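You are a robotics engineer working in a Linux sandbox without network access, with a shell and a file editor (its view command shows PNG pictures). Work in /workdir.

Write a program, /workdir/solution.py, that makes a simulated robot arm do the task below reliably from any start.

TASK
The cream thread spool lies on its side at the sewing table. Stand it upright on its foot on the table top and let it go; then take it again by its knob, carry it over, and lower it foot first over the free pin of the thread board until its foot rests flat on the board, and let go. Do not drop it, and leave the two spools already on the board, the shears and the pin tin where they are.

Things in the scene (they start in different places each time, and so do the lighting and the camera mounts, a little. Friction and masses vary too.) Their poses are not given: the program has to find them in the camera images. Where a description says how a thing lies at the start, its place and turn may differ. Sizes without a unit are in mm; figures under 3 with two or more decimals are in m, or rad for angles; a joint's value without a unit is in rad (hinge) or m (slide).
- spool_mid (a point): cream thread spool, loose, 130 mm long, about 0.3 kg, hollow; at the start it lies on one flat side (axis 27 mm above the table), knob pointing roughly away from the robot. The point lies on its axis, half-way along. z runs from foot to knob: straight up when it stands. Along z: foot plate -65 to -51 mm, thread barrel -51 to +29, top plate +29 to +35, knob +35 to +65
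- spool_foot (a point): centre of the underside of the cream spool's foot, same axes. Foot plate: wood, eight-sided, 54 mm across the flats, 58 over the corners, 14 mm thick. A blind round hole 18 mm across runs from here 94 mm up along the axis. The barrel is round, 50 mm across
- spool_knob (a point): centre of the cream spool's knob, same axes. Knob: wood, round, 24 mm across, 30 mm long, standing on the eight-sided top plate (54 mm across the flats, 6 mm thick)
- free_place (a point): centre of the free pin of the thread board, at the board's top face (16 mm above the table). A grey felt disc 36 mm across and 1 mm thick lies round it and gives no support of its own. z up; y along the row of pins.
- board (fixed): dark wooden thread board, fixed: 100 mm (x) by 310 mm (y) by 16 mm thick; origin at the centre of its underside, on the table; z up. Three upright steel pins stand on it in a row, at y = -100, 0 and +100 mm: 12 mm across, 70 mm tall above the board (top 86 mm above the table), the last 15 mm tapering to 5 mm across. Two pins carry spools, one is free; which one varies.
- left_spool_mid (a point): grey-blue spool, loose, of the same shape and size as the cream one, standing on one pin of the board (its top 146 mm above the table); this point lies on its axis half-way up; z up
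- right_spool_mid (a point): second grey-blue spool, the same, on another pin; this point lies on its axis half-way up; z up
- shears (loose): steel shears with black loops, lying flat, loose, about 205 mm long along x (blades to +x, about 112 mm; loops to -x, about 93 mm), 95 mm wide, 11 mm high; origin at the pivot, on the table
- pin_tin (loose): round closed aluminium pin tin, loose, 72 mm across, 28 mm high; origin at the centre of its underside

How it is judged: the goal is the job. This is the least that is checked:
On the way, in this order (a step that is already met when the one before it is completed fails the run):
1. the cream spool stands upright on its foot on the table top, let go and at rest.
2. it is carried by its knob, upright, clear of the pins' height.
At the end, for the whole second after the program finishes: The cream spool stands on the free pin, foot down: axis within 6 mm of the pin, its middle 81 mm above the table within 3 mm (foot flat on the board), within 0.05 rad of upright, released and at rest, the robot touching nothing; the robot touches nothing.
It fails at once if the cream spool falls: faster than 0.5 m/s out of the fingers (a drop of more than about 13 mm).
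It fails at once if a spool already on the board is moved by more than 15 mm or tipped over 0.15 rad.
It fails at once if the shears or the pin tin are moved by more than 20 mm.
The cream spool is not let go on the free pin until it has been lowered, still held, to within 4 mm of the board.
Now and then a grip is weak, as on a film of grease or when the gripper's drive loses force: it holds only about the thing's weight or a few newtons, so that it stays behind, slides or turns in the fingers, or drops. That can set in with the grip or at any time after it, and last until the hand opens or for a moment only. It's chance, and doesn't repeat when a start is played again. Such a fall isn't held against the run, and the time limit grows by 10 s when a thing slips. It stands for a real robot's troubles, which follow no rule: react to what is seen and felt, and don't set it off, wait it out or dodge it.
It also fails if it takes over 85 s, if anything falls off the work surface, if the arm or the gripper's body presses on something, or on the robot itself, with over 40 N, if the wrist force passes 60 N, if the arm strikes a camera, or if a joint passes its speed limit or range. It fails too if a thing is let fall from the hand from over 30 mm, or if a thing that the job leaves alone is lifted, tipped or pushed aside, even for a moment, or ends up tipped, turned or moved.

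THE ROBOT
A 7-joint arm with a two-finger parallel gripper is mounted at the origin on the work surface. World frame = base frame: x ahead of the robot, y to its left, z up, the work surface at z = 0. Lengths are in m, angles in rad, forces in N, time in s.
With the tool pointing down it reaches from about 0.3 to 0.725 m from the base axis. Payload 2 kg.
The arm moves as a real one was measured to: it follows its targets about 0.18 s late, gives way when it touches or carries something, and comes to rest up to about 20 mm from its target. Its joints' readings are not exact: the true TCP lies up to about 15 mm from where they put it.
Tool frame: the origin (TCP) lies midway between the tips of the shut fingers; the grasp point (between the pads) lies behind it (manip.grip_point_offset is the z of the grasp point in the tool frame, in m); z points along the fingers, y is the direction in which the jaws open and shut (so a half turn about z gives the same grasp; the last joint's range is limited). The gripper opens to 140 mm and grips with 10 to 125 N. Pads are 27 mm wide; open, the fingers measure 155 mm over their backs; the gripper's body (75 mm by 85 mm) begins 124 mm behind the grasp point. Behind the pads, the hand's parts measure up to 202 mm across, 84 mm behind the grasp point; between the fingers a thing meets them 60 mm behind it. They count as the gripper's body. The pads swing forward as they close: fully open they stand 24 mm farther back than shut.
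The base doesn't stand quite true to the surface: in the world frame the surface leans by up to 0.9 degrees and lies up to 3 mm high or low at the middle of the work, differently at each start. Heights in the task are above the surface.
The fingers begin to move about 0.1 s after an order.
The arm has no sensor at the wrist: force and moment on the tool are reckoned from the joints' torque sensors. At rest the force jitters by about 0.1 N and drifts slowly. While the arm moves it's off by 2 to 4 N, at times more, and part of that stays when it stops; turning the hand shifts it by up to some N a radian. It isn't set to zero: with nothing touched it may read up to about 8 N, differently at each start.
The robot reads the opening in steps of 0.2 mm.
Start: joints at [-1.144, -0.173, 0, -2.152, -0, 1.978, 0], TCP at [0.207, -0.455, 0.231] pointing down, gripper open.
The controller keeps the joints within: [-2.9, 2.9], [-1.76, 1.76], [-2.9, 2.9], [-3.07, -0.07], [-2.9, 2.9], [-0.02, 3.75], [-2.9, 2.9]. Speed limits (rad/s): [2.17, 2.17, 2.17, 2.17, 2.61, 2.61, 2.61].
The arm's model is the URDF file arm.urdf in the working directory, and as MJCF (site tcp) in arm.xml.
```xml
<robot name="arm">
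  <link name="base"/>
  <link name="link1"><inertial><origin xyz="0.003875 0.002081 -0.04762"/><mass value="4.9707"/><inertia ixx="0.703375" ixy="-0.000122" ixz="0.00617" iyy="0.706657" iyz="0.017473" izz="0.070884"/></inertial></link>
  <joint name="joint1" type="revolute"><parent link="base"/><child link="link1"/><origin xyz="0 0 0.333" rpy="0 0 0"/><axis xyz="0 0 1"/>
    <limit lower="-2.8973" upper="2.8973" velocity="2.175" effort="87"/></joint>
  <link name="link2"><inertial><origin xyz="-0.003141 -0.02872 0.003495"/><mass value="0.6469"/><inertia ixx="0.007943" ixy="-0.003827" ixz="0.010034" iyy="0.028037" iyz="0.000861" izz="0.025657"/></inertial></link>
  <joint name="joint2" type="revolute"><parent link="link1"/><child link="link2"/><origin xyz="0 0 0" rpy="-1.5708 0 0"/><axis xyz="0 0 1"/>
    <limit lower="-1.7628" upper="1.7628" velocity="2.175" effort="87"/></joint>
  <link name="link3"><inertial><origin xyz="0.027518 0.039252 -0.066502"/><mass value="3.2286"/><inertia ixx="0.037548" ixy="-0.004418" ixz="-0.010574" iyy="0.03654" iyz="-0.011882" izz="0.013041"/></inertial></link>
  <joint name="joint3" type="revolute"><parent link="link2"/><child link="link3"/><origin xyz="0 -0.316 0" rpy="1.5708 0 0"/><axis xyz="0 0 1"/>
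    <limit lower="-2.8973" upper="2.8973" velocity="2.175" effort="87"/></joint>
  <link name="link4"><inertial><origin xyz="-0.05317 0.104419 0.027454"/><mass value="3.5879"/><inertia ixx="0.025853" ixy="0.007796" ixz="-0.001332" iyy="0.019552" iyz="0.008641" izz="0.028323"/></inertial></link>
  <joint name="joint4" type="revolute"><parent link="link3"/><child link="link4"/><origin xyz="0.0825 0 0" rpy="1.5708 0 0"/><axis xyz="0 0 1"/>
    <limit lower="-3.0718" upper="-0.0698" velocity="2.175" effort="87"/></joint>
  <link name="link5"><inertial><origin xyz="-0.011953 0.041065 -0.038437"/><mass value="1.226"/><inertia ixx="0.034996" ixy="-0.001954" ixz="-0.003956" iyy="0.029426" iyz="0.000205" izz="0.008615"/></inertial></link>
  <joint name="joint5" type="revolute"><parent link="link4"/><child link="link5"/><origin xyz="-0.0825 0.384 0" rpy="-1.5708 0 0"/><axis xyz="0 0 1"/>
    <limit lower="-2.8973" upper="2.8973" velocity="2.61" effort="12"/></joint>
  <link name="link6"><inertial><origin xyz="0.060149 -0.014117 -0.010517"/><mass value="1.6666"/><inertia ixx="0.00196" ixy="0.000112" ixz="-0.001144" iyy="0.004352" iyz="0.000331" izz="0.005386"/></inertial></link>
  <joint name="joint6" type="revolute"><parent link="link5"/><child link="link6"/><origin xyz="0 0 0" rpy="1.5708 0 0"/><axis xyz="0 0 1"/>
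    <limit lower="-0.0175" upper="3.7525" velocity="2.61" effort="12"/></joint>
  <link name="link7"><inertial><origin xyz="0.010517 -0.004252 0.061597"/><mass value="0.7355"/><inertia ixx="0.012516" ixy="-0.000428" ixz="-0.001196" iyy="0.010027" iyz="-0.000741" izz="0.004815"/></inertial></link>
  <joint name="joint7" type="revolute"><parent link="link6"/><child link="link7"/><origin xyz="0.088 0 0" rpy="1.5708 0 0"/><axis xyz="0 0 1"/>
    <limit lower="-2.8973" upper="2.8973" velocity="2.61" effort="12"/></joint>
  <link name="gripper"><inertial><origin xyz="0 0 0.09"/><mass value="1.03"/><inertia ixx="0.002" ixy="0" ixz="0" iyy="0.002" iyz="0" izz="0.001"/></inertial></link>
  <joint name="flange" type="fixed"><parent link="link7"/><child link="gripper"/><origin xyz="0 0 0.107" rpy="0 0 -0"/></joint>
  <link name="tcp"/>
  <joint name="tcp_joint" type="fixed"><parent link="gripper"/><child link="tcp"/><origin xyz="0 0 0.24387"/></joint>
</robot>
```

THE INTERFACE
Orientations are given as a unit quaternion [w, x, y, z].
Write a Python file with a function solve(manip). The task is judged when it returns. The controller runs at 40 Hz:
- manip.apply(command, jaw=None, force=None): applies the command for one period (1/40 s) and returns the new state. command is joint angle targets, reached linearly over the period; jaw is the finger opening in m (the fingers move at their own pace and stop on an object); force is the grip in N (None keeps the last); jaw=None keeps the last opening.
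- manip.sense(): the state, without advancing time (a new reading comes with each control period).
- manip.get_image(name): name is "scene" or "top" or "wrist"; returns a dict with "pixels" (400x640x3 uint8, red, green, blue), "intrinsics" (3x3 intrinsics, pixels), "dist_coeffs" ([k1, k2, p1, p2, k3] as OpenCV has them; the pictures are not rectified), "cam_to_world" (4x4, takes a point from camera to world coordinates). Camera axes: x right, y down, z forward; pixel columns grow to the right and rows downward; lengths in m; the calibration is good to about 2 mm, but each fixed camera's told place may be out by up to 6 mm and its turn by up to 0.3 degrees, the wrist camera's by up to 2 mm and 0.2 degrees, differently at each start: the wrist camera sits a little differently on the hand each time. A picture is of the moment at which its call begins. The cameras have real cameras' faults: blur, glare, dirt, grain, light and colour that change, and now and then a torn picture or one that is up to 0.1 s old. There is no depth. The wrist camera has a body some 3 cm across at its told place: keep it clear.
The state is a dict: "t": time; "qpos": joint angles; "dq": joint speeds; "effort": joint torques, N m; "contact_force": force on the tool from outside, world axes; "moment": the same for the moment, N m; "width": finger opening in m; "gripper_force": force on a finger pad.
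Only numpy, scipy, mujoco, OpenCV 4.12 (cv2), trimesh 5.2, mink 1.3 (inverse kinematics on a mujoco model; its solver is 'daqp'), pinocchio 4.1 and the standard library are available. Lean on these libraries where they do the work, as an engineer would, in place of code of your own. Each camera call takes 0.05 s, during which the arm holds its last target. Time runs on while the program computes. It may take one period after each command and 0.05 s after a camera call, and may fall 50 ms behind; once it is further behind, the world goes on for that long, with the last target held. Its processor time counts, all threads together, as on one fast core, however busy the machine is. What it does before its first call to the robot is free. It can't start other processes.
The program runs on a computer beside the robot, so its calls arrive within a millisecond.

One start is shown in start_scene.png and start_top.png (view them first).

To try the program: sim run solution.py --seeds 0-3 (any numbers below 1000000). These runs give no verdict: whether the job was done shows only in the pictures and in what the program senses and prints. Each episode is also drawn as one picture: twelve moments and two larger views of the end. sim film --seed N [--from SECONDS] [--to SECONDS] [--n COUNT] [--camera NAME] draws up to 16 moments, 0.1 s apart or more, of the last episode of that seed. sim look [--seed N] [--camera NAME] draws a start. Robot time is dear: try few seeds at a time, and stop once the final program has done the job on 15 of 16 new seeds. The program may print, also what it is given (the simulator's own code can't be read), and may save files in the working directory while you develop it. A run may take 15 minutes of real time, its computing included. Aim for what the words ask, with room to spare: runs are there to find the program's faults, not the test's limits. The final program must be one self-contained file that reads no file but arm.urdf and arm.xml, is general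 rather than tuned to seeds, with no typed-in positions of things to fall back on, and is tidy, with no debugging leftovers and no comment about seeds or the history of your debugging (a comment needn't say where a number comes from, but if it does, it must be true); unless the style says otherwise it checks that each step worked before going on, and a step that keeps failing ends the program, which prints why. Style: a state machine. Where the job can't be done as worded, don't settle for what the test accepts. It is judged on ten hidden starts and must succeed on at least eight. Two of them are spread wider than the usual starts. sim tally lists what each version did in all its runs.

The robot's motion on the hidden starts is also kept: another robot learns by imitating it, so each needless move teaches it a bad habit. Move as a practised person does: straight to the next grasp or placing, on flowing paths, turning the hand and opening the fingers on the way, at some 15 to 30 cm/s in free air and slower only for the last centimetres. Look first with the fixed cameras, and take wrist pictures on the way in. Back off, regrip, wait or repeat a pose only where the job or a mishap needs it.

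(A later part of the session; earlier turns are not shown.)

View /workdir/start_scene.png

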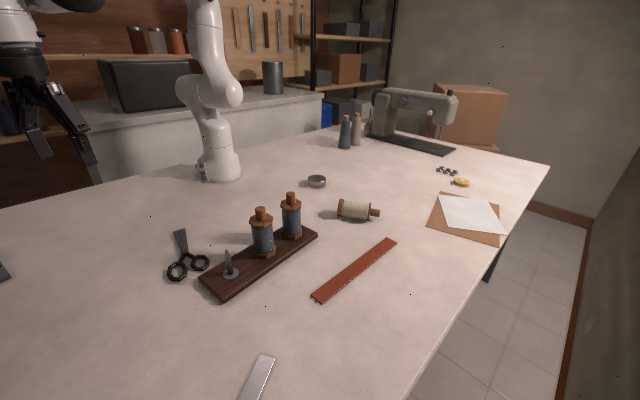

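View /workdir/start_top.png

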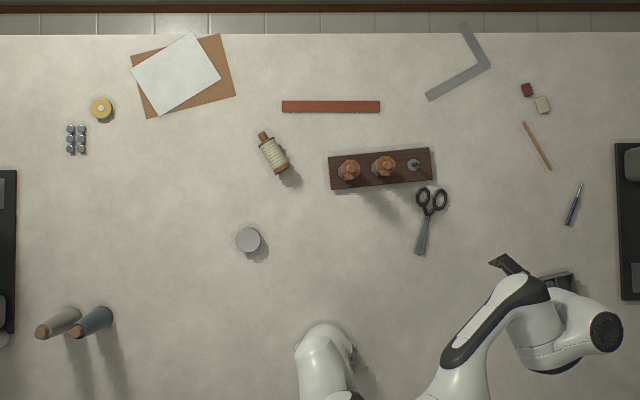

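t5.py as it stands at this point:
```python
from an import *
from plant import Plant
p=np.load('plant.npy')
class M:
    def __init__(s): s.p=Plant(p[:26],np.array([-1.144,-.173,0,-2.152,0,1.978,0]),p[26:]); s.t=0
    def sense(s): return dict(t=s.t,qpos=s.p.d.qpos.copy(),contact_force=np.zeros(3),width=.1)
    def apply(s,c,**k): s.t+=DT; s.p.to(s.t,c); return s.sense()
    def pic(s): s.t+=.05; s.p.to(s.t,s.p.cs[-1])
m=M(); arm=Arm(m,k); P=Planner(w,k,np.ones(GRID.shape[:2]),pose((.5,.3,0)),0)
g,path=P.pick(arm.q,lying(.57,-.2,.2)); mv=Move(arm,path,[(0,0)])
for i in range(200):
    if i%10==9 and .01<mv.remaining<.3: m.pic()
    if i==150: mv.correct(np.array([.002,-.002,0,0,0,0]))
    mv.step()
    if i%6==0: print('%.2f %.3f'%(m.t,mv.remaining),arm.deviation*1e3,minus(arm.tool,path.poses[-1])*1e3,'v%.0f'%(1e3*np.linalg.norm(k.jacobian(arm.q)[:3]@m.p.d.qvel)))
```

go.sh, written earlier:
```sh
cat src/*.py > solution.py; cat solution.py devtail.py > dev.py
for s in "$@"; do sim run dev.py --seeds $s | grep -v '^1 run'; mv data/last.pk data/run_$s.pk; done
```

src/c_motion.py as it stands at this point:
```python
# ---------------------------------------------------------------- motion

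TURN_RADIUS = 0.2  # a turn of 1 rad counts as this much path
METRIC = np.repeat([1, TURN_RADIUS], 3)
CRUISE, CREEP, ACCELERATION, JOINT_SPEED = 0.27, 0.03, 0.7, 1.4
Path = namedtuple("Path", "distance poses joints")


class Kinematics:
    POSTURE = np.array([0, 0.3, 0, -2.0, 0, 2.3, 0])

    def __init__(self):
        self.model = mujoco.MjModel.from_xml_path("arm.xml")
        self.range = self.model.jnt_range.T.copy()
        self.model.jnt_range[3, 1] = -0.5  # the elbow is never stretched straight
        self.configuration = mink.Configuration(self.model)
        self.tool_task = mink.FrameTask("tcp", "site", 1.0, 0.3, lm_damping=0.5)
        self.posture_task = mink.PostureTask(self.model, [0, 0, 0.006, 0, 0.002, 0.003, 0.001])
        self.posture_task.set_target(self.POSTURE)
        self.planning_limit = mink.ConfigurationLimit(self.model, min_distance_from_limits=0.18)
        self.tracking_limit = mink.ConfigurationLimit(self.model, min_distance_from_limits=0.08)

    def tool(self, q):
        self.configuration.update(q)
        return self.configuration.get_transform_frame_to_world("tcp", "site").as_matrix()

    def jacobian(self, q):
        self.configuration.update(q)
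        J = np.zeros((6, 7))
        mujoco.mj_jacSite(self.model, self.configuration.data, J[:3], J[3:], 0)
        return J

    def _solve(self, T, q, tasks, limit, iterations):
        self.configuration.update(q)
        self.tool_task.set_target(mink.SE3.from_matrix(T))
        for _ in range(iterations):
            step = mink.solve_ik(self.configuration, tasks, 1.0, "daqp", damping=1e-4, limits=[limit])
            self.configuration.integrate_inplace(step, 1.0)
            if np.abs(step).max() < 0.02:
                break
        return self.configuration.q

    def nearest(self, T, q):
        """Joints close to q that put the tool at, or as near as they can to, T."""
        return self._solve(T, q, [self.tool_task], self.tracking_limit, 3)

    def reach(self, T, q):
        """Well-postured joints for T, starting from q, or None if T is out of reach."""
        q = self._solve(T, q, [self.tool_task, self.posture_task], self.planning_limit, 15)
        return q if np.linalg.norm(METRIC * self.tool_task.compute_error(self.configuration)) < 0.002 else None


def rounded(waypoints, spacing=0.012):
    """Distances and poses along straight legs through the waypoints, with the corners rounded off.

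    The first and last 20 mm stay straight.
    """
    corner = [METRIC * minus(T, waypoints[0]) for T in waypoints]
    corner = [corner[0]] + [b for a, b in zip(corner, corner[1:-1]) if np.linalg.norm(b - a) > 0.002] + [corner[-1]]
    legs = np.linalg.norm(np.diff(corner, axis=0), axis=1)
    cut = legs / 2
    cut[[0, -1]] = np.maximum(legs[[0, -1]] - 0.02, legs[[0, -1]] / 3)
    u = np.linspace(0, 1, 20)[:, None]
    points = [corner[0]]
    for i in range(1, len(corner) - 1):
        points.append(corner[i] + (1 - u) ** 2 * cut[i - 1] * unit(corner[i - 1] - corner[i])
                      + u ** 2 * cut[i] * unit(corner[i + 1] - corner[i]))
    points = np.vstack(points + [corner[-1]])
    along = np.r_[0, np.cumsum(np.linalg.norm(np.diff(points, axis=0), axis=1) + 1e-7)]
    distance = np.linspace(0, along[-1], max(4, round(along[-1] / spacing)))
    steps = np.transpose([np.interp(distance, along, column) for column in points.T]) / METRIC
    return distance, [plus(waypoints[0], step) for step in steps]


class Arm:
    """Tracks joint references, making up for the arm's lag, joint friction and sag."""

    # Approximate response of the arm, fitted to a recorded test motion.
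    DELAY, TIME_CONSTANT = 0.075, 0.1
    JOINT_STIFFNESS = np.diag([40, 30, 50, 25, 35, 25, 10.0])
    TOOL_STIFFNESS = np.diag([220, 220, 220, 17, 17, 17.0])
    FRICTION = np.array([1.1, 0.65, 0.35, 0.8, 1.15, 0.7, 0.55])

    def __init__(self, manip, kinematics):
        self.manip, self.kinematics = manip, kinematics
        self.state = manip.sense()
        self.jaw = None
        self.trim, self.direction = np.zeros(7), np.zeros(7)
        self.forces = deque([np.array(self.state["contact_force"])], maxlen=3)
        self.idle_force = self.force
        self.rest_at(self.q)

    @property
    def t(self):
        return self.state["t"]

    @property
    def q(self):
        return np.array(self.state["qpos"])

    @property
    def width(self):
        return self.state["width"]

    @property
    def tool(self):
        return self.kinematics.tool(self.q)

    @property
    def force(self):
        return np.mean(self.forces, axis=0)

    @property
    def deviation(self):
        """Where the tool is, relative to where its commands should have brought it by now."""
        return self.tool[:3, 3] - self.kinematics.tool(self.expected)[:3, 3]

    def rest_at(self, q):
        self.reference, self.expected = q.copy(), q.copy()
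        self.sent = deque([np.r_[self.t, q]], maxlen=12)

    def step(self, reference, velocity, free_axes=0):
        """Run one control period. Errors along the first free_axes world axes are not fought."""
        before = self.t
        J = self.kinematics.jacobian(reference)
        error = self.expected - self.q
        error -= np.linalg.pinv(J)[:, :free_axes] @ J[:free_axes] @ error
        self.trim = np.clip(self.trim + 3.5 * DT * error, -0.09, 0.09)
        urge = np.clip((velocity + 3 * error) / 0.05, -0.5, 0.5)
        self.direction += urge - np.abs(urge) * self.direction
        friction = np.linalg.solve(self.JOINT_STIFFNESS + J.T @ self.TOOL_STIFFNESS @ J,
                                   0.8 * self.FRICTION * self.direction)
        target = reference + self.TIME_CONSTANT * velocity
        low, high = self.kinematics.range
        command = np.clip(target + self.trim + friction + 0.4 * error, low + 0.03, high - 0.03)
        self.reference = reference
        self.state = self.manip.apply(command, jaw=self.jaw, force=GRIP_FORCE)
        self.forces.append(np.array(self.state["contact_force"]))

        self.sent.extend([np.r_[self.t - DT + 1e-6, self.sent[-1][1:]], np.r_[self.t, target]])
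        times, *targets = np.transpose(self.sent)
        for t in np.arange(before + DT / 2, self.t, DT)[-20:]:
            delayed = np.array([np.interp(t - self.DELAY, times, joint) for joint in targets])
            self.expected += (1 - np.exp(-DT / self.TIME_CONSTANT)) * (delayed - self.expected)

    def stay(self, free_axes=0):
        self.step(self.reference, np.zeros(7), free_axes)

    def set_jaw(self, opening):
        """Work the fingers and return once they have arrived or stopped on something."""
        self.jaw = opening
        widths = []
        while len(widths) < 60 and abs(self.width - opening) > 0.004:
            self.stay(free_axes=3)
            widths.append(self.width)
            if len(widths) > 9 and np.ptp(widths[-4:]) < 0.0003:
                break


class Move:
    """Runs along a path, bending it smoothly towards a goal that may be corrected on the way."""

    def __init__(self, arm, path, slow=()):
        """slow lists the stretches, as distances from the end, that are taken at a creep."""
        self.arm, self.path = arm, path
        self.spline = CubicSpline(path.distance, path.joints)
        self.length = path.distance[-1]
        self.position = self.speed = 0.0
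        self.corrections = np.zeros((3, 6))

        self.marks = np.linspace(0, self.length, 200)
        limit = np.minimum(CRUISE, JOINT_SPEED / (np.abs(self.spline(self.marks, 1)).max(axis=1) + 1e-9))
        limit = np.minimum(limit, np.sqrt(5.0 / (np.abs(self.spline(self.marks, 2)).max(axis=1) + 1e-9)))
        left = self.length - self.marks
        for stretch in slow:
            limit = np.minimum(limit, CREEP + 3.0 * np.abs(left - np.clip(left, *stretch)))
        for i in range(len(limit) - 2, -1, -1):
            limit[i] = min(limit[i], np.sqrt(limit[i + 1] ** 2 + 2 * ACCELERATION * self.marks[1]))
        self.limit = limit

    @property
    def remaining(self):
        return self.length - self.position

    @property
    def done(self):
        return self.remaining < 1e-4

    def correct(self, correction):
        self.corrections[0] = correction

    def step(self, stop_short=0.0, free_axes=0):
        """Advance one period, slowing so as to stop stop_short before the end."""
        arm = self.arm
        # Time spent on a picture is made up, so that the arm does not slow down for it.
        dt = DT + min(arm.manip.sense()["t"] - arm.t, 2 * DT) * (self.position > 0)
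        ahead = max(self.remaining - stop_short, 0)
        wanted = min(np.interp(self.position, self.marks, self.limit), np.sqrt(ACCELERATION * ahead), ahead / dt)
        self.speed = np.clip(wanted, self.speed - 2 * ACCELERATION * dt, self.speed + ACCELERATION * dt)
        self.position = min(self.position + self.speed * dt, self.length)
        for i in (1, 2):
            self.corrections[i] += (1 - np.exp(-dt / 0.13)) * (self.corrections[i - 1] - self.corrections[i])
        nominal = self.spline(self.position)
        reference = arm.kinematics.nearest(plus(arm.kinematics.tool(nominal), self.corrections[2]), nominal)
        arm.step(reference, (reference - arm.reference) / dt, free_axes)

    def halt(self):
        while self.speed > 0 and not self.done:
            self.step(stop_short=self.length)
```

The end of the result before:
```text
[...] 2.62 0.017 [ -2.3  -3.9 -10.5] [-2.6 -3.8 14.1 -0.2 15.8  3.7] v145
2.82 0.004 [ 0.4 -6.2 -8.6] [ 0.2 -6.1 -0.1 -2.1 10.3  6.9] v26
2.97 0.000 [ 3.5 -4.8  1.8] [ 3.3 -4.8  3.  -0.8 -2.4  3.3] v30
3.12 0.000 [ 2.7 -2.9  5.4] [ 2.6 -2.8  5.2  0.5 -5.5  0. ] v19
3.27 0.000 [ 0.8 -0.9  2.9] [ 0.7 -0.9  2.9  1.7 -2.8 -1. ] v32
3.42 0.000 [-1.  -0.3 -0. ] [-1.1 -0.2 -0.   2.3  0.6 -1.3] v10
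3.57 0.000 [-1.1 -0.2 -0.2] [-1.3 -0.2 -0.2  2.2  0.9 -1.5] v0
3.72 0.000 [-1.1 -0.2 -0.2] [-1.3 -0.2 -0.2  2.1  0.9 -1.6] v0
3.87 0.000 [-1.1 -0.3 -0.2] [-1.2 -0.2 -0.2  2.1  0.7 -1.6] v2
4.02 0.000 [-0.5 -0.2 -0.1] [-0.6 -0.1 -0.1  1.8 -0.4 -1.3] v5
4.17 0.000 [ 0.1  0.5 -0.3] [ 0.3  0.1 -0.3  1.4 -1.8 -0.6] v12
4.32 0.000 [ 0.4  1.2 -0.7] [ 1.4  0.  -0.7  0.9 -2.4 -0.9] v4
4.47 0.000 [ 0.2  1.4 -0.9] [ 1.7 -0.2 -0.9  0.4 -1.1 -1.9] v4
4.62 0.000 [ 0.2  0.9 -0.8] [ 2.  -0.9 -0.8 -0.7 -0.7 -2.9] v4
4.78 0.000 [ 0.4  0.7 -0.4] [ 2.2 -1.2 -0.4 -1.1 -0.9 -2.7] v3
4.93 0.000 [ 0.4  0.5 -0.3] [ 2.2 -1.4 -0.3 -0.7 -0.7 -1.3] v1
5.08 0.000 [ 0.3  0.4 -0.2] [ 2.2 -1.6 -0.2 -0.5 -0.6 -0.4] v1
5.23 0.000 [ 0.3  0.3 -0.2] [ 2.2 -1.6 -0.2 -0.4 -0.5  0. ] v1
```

```bash
cd /workdir; python - <<'E'
s=open('src/c_motion.py').read()
a=s.index("    # Approximate response"); b=s.index("    def __init__(self, manip, kin")
s=s[:a]+'''    # The arm as a delayed spring and damper, roughly fitted to recorded test motions.
    DELAY = 0.08
    JOINT_STIFFNESS, TOOL_STIFFNESS = np.diag([80, 60, 100, 50, 70, 50, 20]), np.repeat([370, 36], 3)
    JOINT_DAMPING, TOOL_DAMPING = np.diag([7, 10.5, 9, 9, 5, 3.5, 1.8]), np.repeat([22, 4], 3)
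    FRICTION = np.array([1.6, 1.0, 0.6, 1.4, 1.8, 1.1, 0.9])
    TRIM_RATE = 2.0

'''+s[b:]
a=s.index("    def rest_at"); b=s.index("    def stay")
s=s[:a]+'''    def rest_at(self, q):
        self.reference, self.expected = q.copy(), q.copy()
        self.velocity, self.expected_velocity = np.zeros(7), np.zeros(7)
        self.sent = deque([np.r_[self.t, q]], maxlen=16)

    def step(self, reference, velocity, free_axes=0):
        """Run one control period. Errors along the first free_axes world axes are not fought."""
        J, inertia = self.kinematics.dynamics(reference)
        stiffness = self.JOINT_STIFFNESS + J.T * self.TOOL_STIFFNESS @ J
        damping = self.JOINT_DAMPING + J.T * self.TOOL_DAMPING @ J

        error = self.expected - self.q
        error -= np.linalg.pinv(J)[:, :free_axes] @ J[:free_axes] @ error
        self.trim = np.clip(self.trim + self.TRIM_RATE * DT * error, -0.09, 0.09)
        urge = np.clip((velocity + 3 * error) / 0.04, -0.6, 0.6)
        self.direction += urge - np.abs(urge) * self.direction
        acceleration = 0.5 * (velocity - self.velocity) / DT
        self.reference, self.velocity = reference, self.velocity + acceleration * DT
        target = reference + np.linalg.solve(stiffness, damping @ velocity + inertia @ acceleration)
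        command = target + self.trim + np.linalg.solve(stiffness, self.FRICTION * self.direction)
        low, high = self.kinematics.range
        before = self.t
        self.state = self.manip.apply(np.clip(command, low + 0.03, high - 0.03), jaw=self.jaw, force=GRIP_FORCE)
        self.forces.append(np.array(self.state["contact_force"]))

        # Where an arm without friction, sag or contact would be now.
        self.sent.extend([np.r_[self.t - DT + 1e-6, self.sent[-1][1:]], np.r_[self.t, target]])
        times, *targets = np.transpose(self.sent)
        h = DT / 4
        ticks = np.arange(before + h / 2, self.t, h)[-80:] - self.DELAY
        response = h * inv(inertia + h * damping)
        for delayed in np.transpose([np.interp(ticks, times, joint) for joint in targets]):
            self.expected_velocity += response @ (stiffness @ (delayed - self.expected)
                                                  - damping @ self.expected_velocity)
            self.expected += h * self.expected_velocity

'''+s[b:]
s=s.replace('''    def jacobian(self, q):
        self.configuration.update(q)
''','''    def dynamics(self, q):
        """The tool's Jacobian in world axes, and the arm's inertia matrix."""
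        self.configuration.update(q)
''').replace("        return J\n","        return J, self.configuration.get_inertia_matrix()\n")
open('src/c_motion.py','w').write(s)
E
sed -i 's/k.jacobian(\([^)]*\))/k.dynamics(\1)[0]/' an.py t5.py; bash go.sh; python t5.py
```

```text
0.03 0.589 [ 0.  0. -0.] [ -347.3  -251.7   216.1  -298.7  -585.1 -1299.5] v3
0.17 0.577 [ 0.6  0.1 -1.4] [ -345.3  -250.3   214.2  -295.6  -581.8 -1295.2] v73
0.33 0.550 [ 2.9  0.6 -5.5] [ -330.4  -240.7   206.5  -284.1  -561.6 -1248.3] v174
0.48 0.510 [ 2.5  0.7 -6.8] [ -306.7  -223.2   197.9  -266.   -520.6 -1162.3] v233
0.63 0.474 [ 1.   0.1 -4.5] [ -279.8  -203.2   190.9  -244.2  -474.3 -1059.8] v211
0.78 0.448 [ 0.1 -0.1 -1.8] [-260.8 -189.1  186.4 -227.  -440.8 -983.8] v107
0.93 0.422 [-0.2  0.4  0.1] [-247.7 -179.1  183.4 -212.4 -416.  -925.5] v122
1.08 0.392 [-0.3  0.6  0.7] [-230.1 -166.1  178.3 -197.2 -386.7 -857.5] v184
1.22 0.352 [-0.4  0.4  0.6] [-207.4 -149.4  169.9 -178.8 -348.7 -774. ] v226
1.37 0.312 [-0.8 -0.7  0.6] [-179.6 -129.5  158.7 -156.  -302.3 -672.7] v233
1.57 0.258 [-1.1 -1.6  1. ] [-145.6 -105.3  143.6 -124.9 -242.8 -543.4] v219
1.72 0.217 [-0.9 -0.9  1.2] [-121.9  -88.6  132.5 -102.1 -201.2 -451.9] v223
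1.92 0.163 [ 0.1 -0.1  1.5] [ -86.4  -62.3  115.1  -76.1 -145.2 -325.5] v222
2.07 0.123 [-0.1 -0.2  1.7] [ -61.2  -43.8  100.4  -51.5 -102.1 -226.7] v240
2.27 0.071 [ 0.1 -0.3  1.9] [ -30.2  -19.9   74.8  -25.8  -47.3 -108.8] v227
2.47 0.033 [0.4 0.6 1.4] [ -6.2  -2.8  44.3  -4.2  -7.7 -19.5] v189
2.62 0.017 [-1.2  2.3  0.6] [-1.7  1.8 23.7 -0.1  8.1  3.8] v106
2.82 0.004 [0.6 2.8 0.3] [-0.2  0.1  9.9 -0.8  4.5  8.2] v42
2.97 0.000 [0.4 1.6 0. ] [ 0.6  0.   3.7 -0.7  1.7 10.4] v40
3.12 0.000 [-0.1 -0.2 -0.4] [ 0.   0.2  0.  -1.2  2.8  9.6] v5
3.27 0.000 [-0.2 -0.8 -0.4] [-0.1  0.2 -0.4 -2.   2.5  7.6] v3
3.42 0.000 [-0.1 -0.2 -0.5] [-0.2  0.3 -0.7 -1.7  2.   5.2] v1
3.57 0.000 [ 0.   0.5 -0.7] [-0.2  0.4 -0.8 -1.3  1.5  3.2] v1
3.72 0.000 [-0.1  0.7 -0.9] [-0.3  0.4 -0.9 -1.   1.3  2. ] v1
3.87 0.000 [-0.2  0.4 -1. ] [-0.3  0.3 -0.9 -0.6  1.2  1.2] v1
4.02 0.000 [-0.3 -0.  -0.8] [-0.4  0.1 -0.8 -0.3  0.9  0.4] v2
4.17 0.000 [-0.6 -0.  -0.7] [-0.4 -0.2 -0.6 -0.3  0.5 -0.3] v5
4.32 0.000 [-0.1  0.2 -0.4] [ 0.9 -1.  -0.4 -1.2 -2.1 -1.1] v8
4.47 0.000 [ 0.1  0.5 -0. ] [ 1.5 -1.3 -0.1 -1.7 -2.6 -1.7] v3
4.62 0.000 [0.1 0.5 0.1] [ 1.8 -1.3  0.1 -1.9 -2.1 -2.3] v0
4.78 0.000 [-0.   0.5 -0.1] [ 1.8 -1.4 -0.  -2.  -1.4 -2.7] v1
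4.93 0.000 [-0.1  0.4 -0.2] [ 1.8 -1.5 -0.2 -2.  -0.9 -2.8] v1
5.08 0.000 [-0.   0.4 -0.3] [ 1.8 -1.6 -0.3 -1.6 -0.5 -2.3] v1
5.23 0.000 [ 0.   0.3 -0.2] [ 1.9 -1.7 -0.2 -1.1 -0.3 -1.5] v1
```

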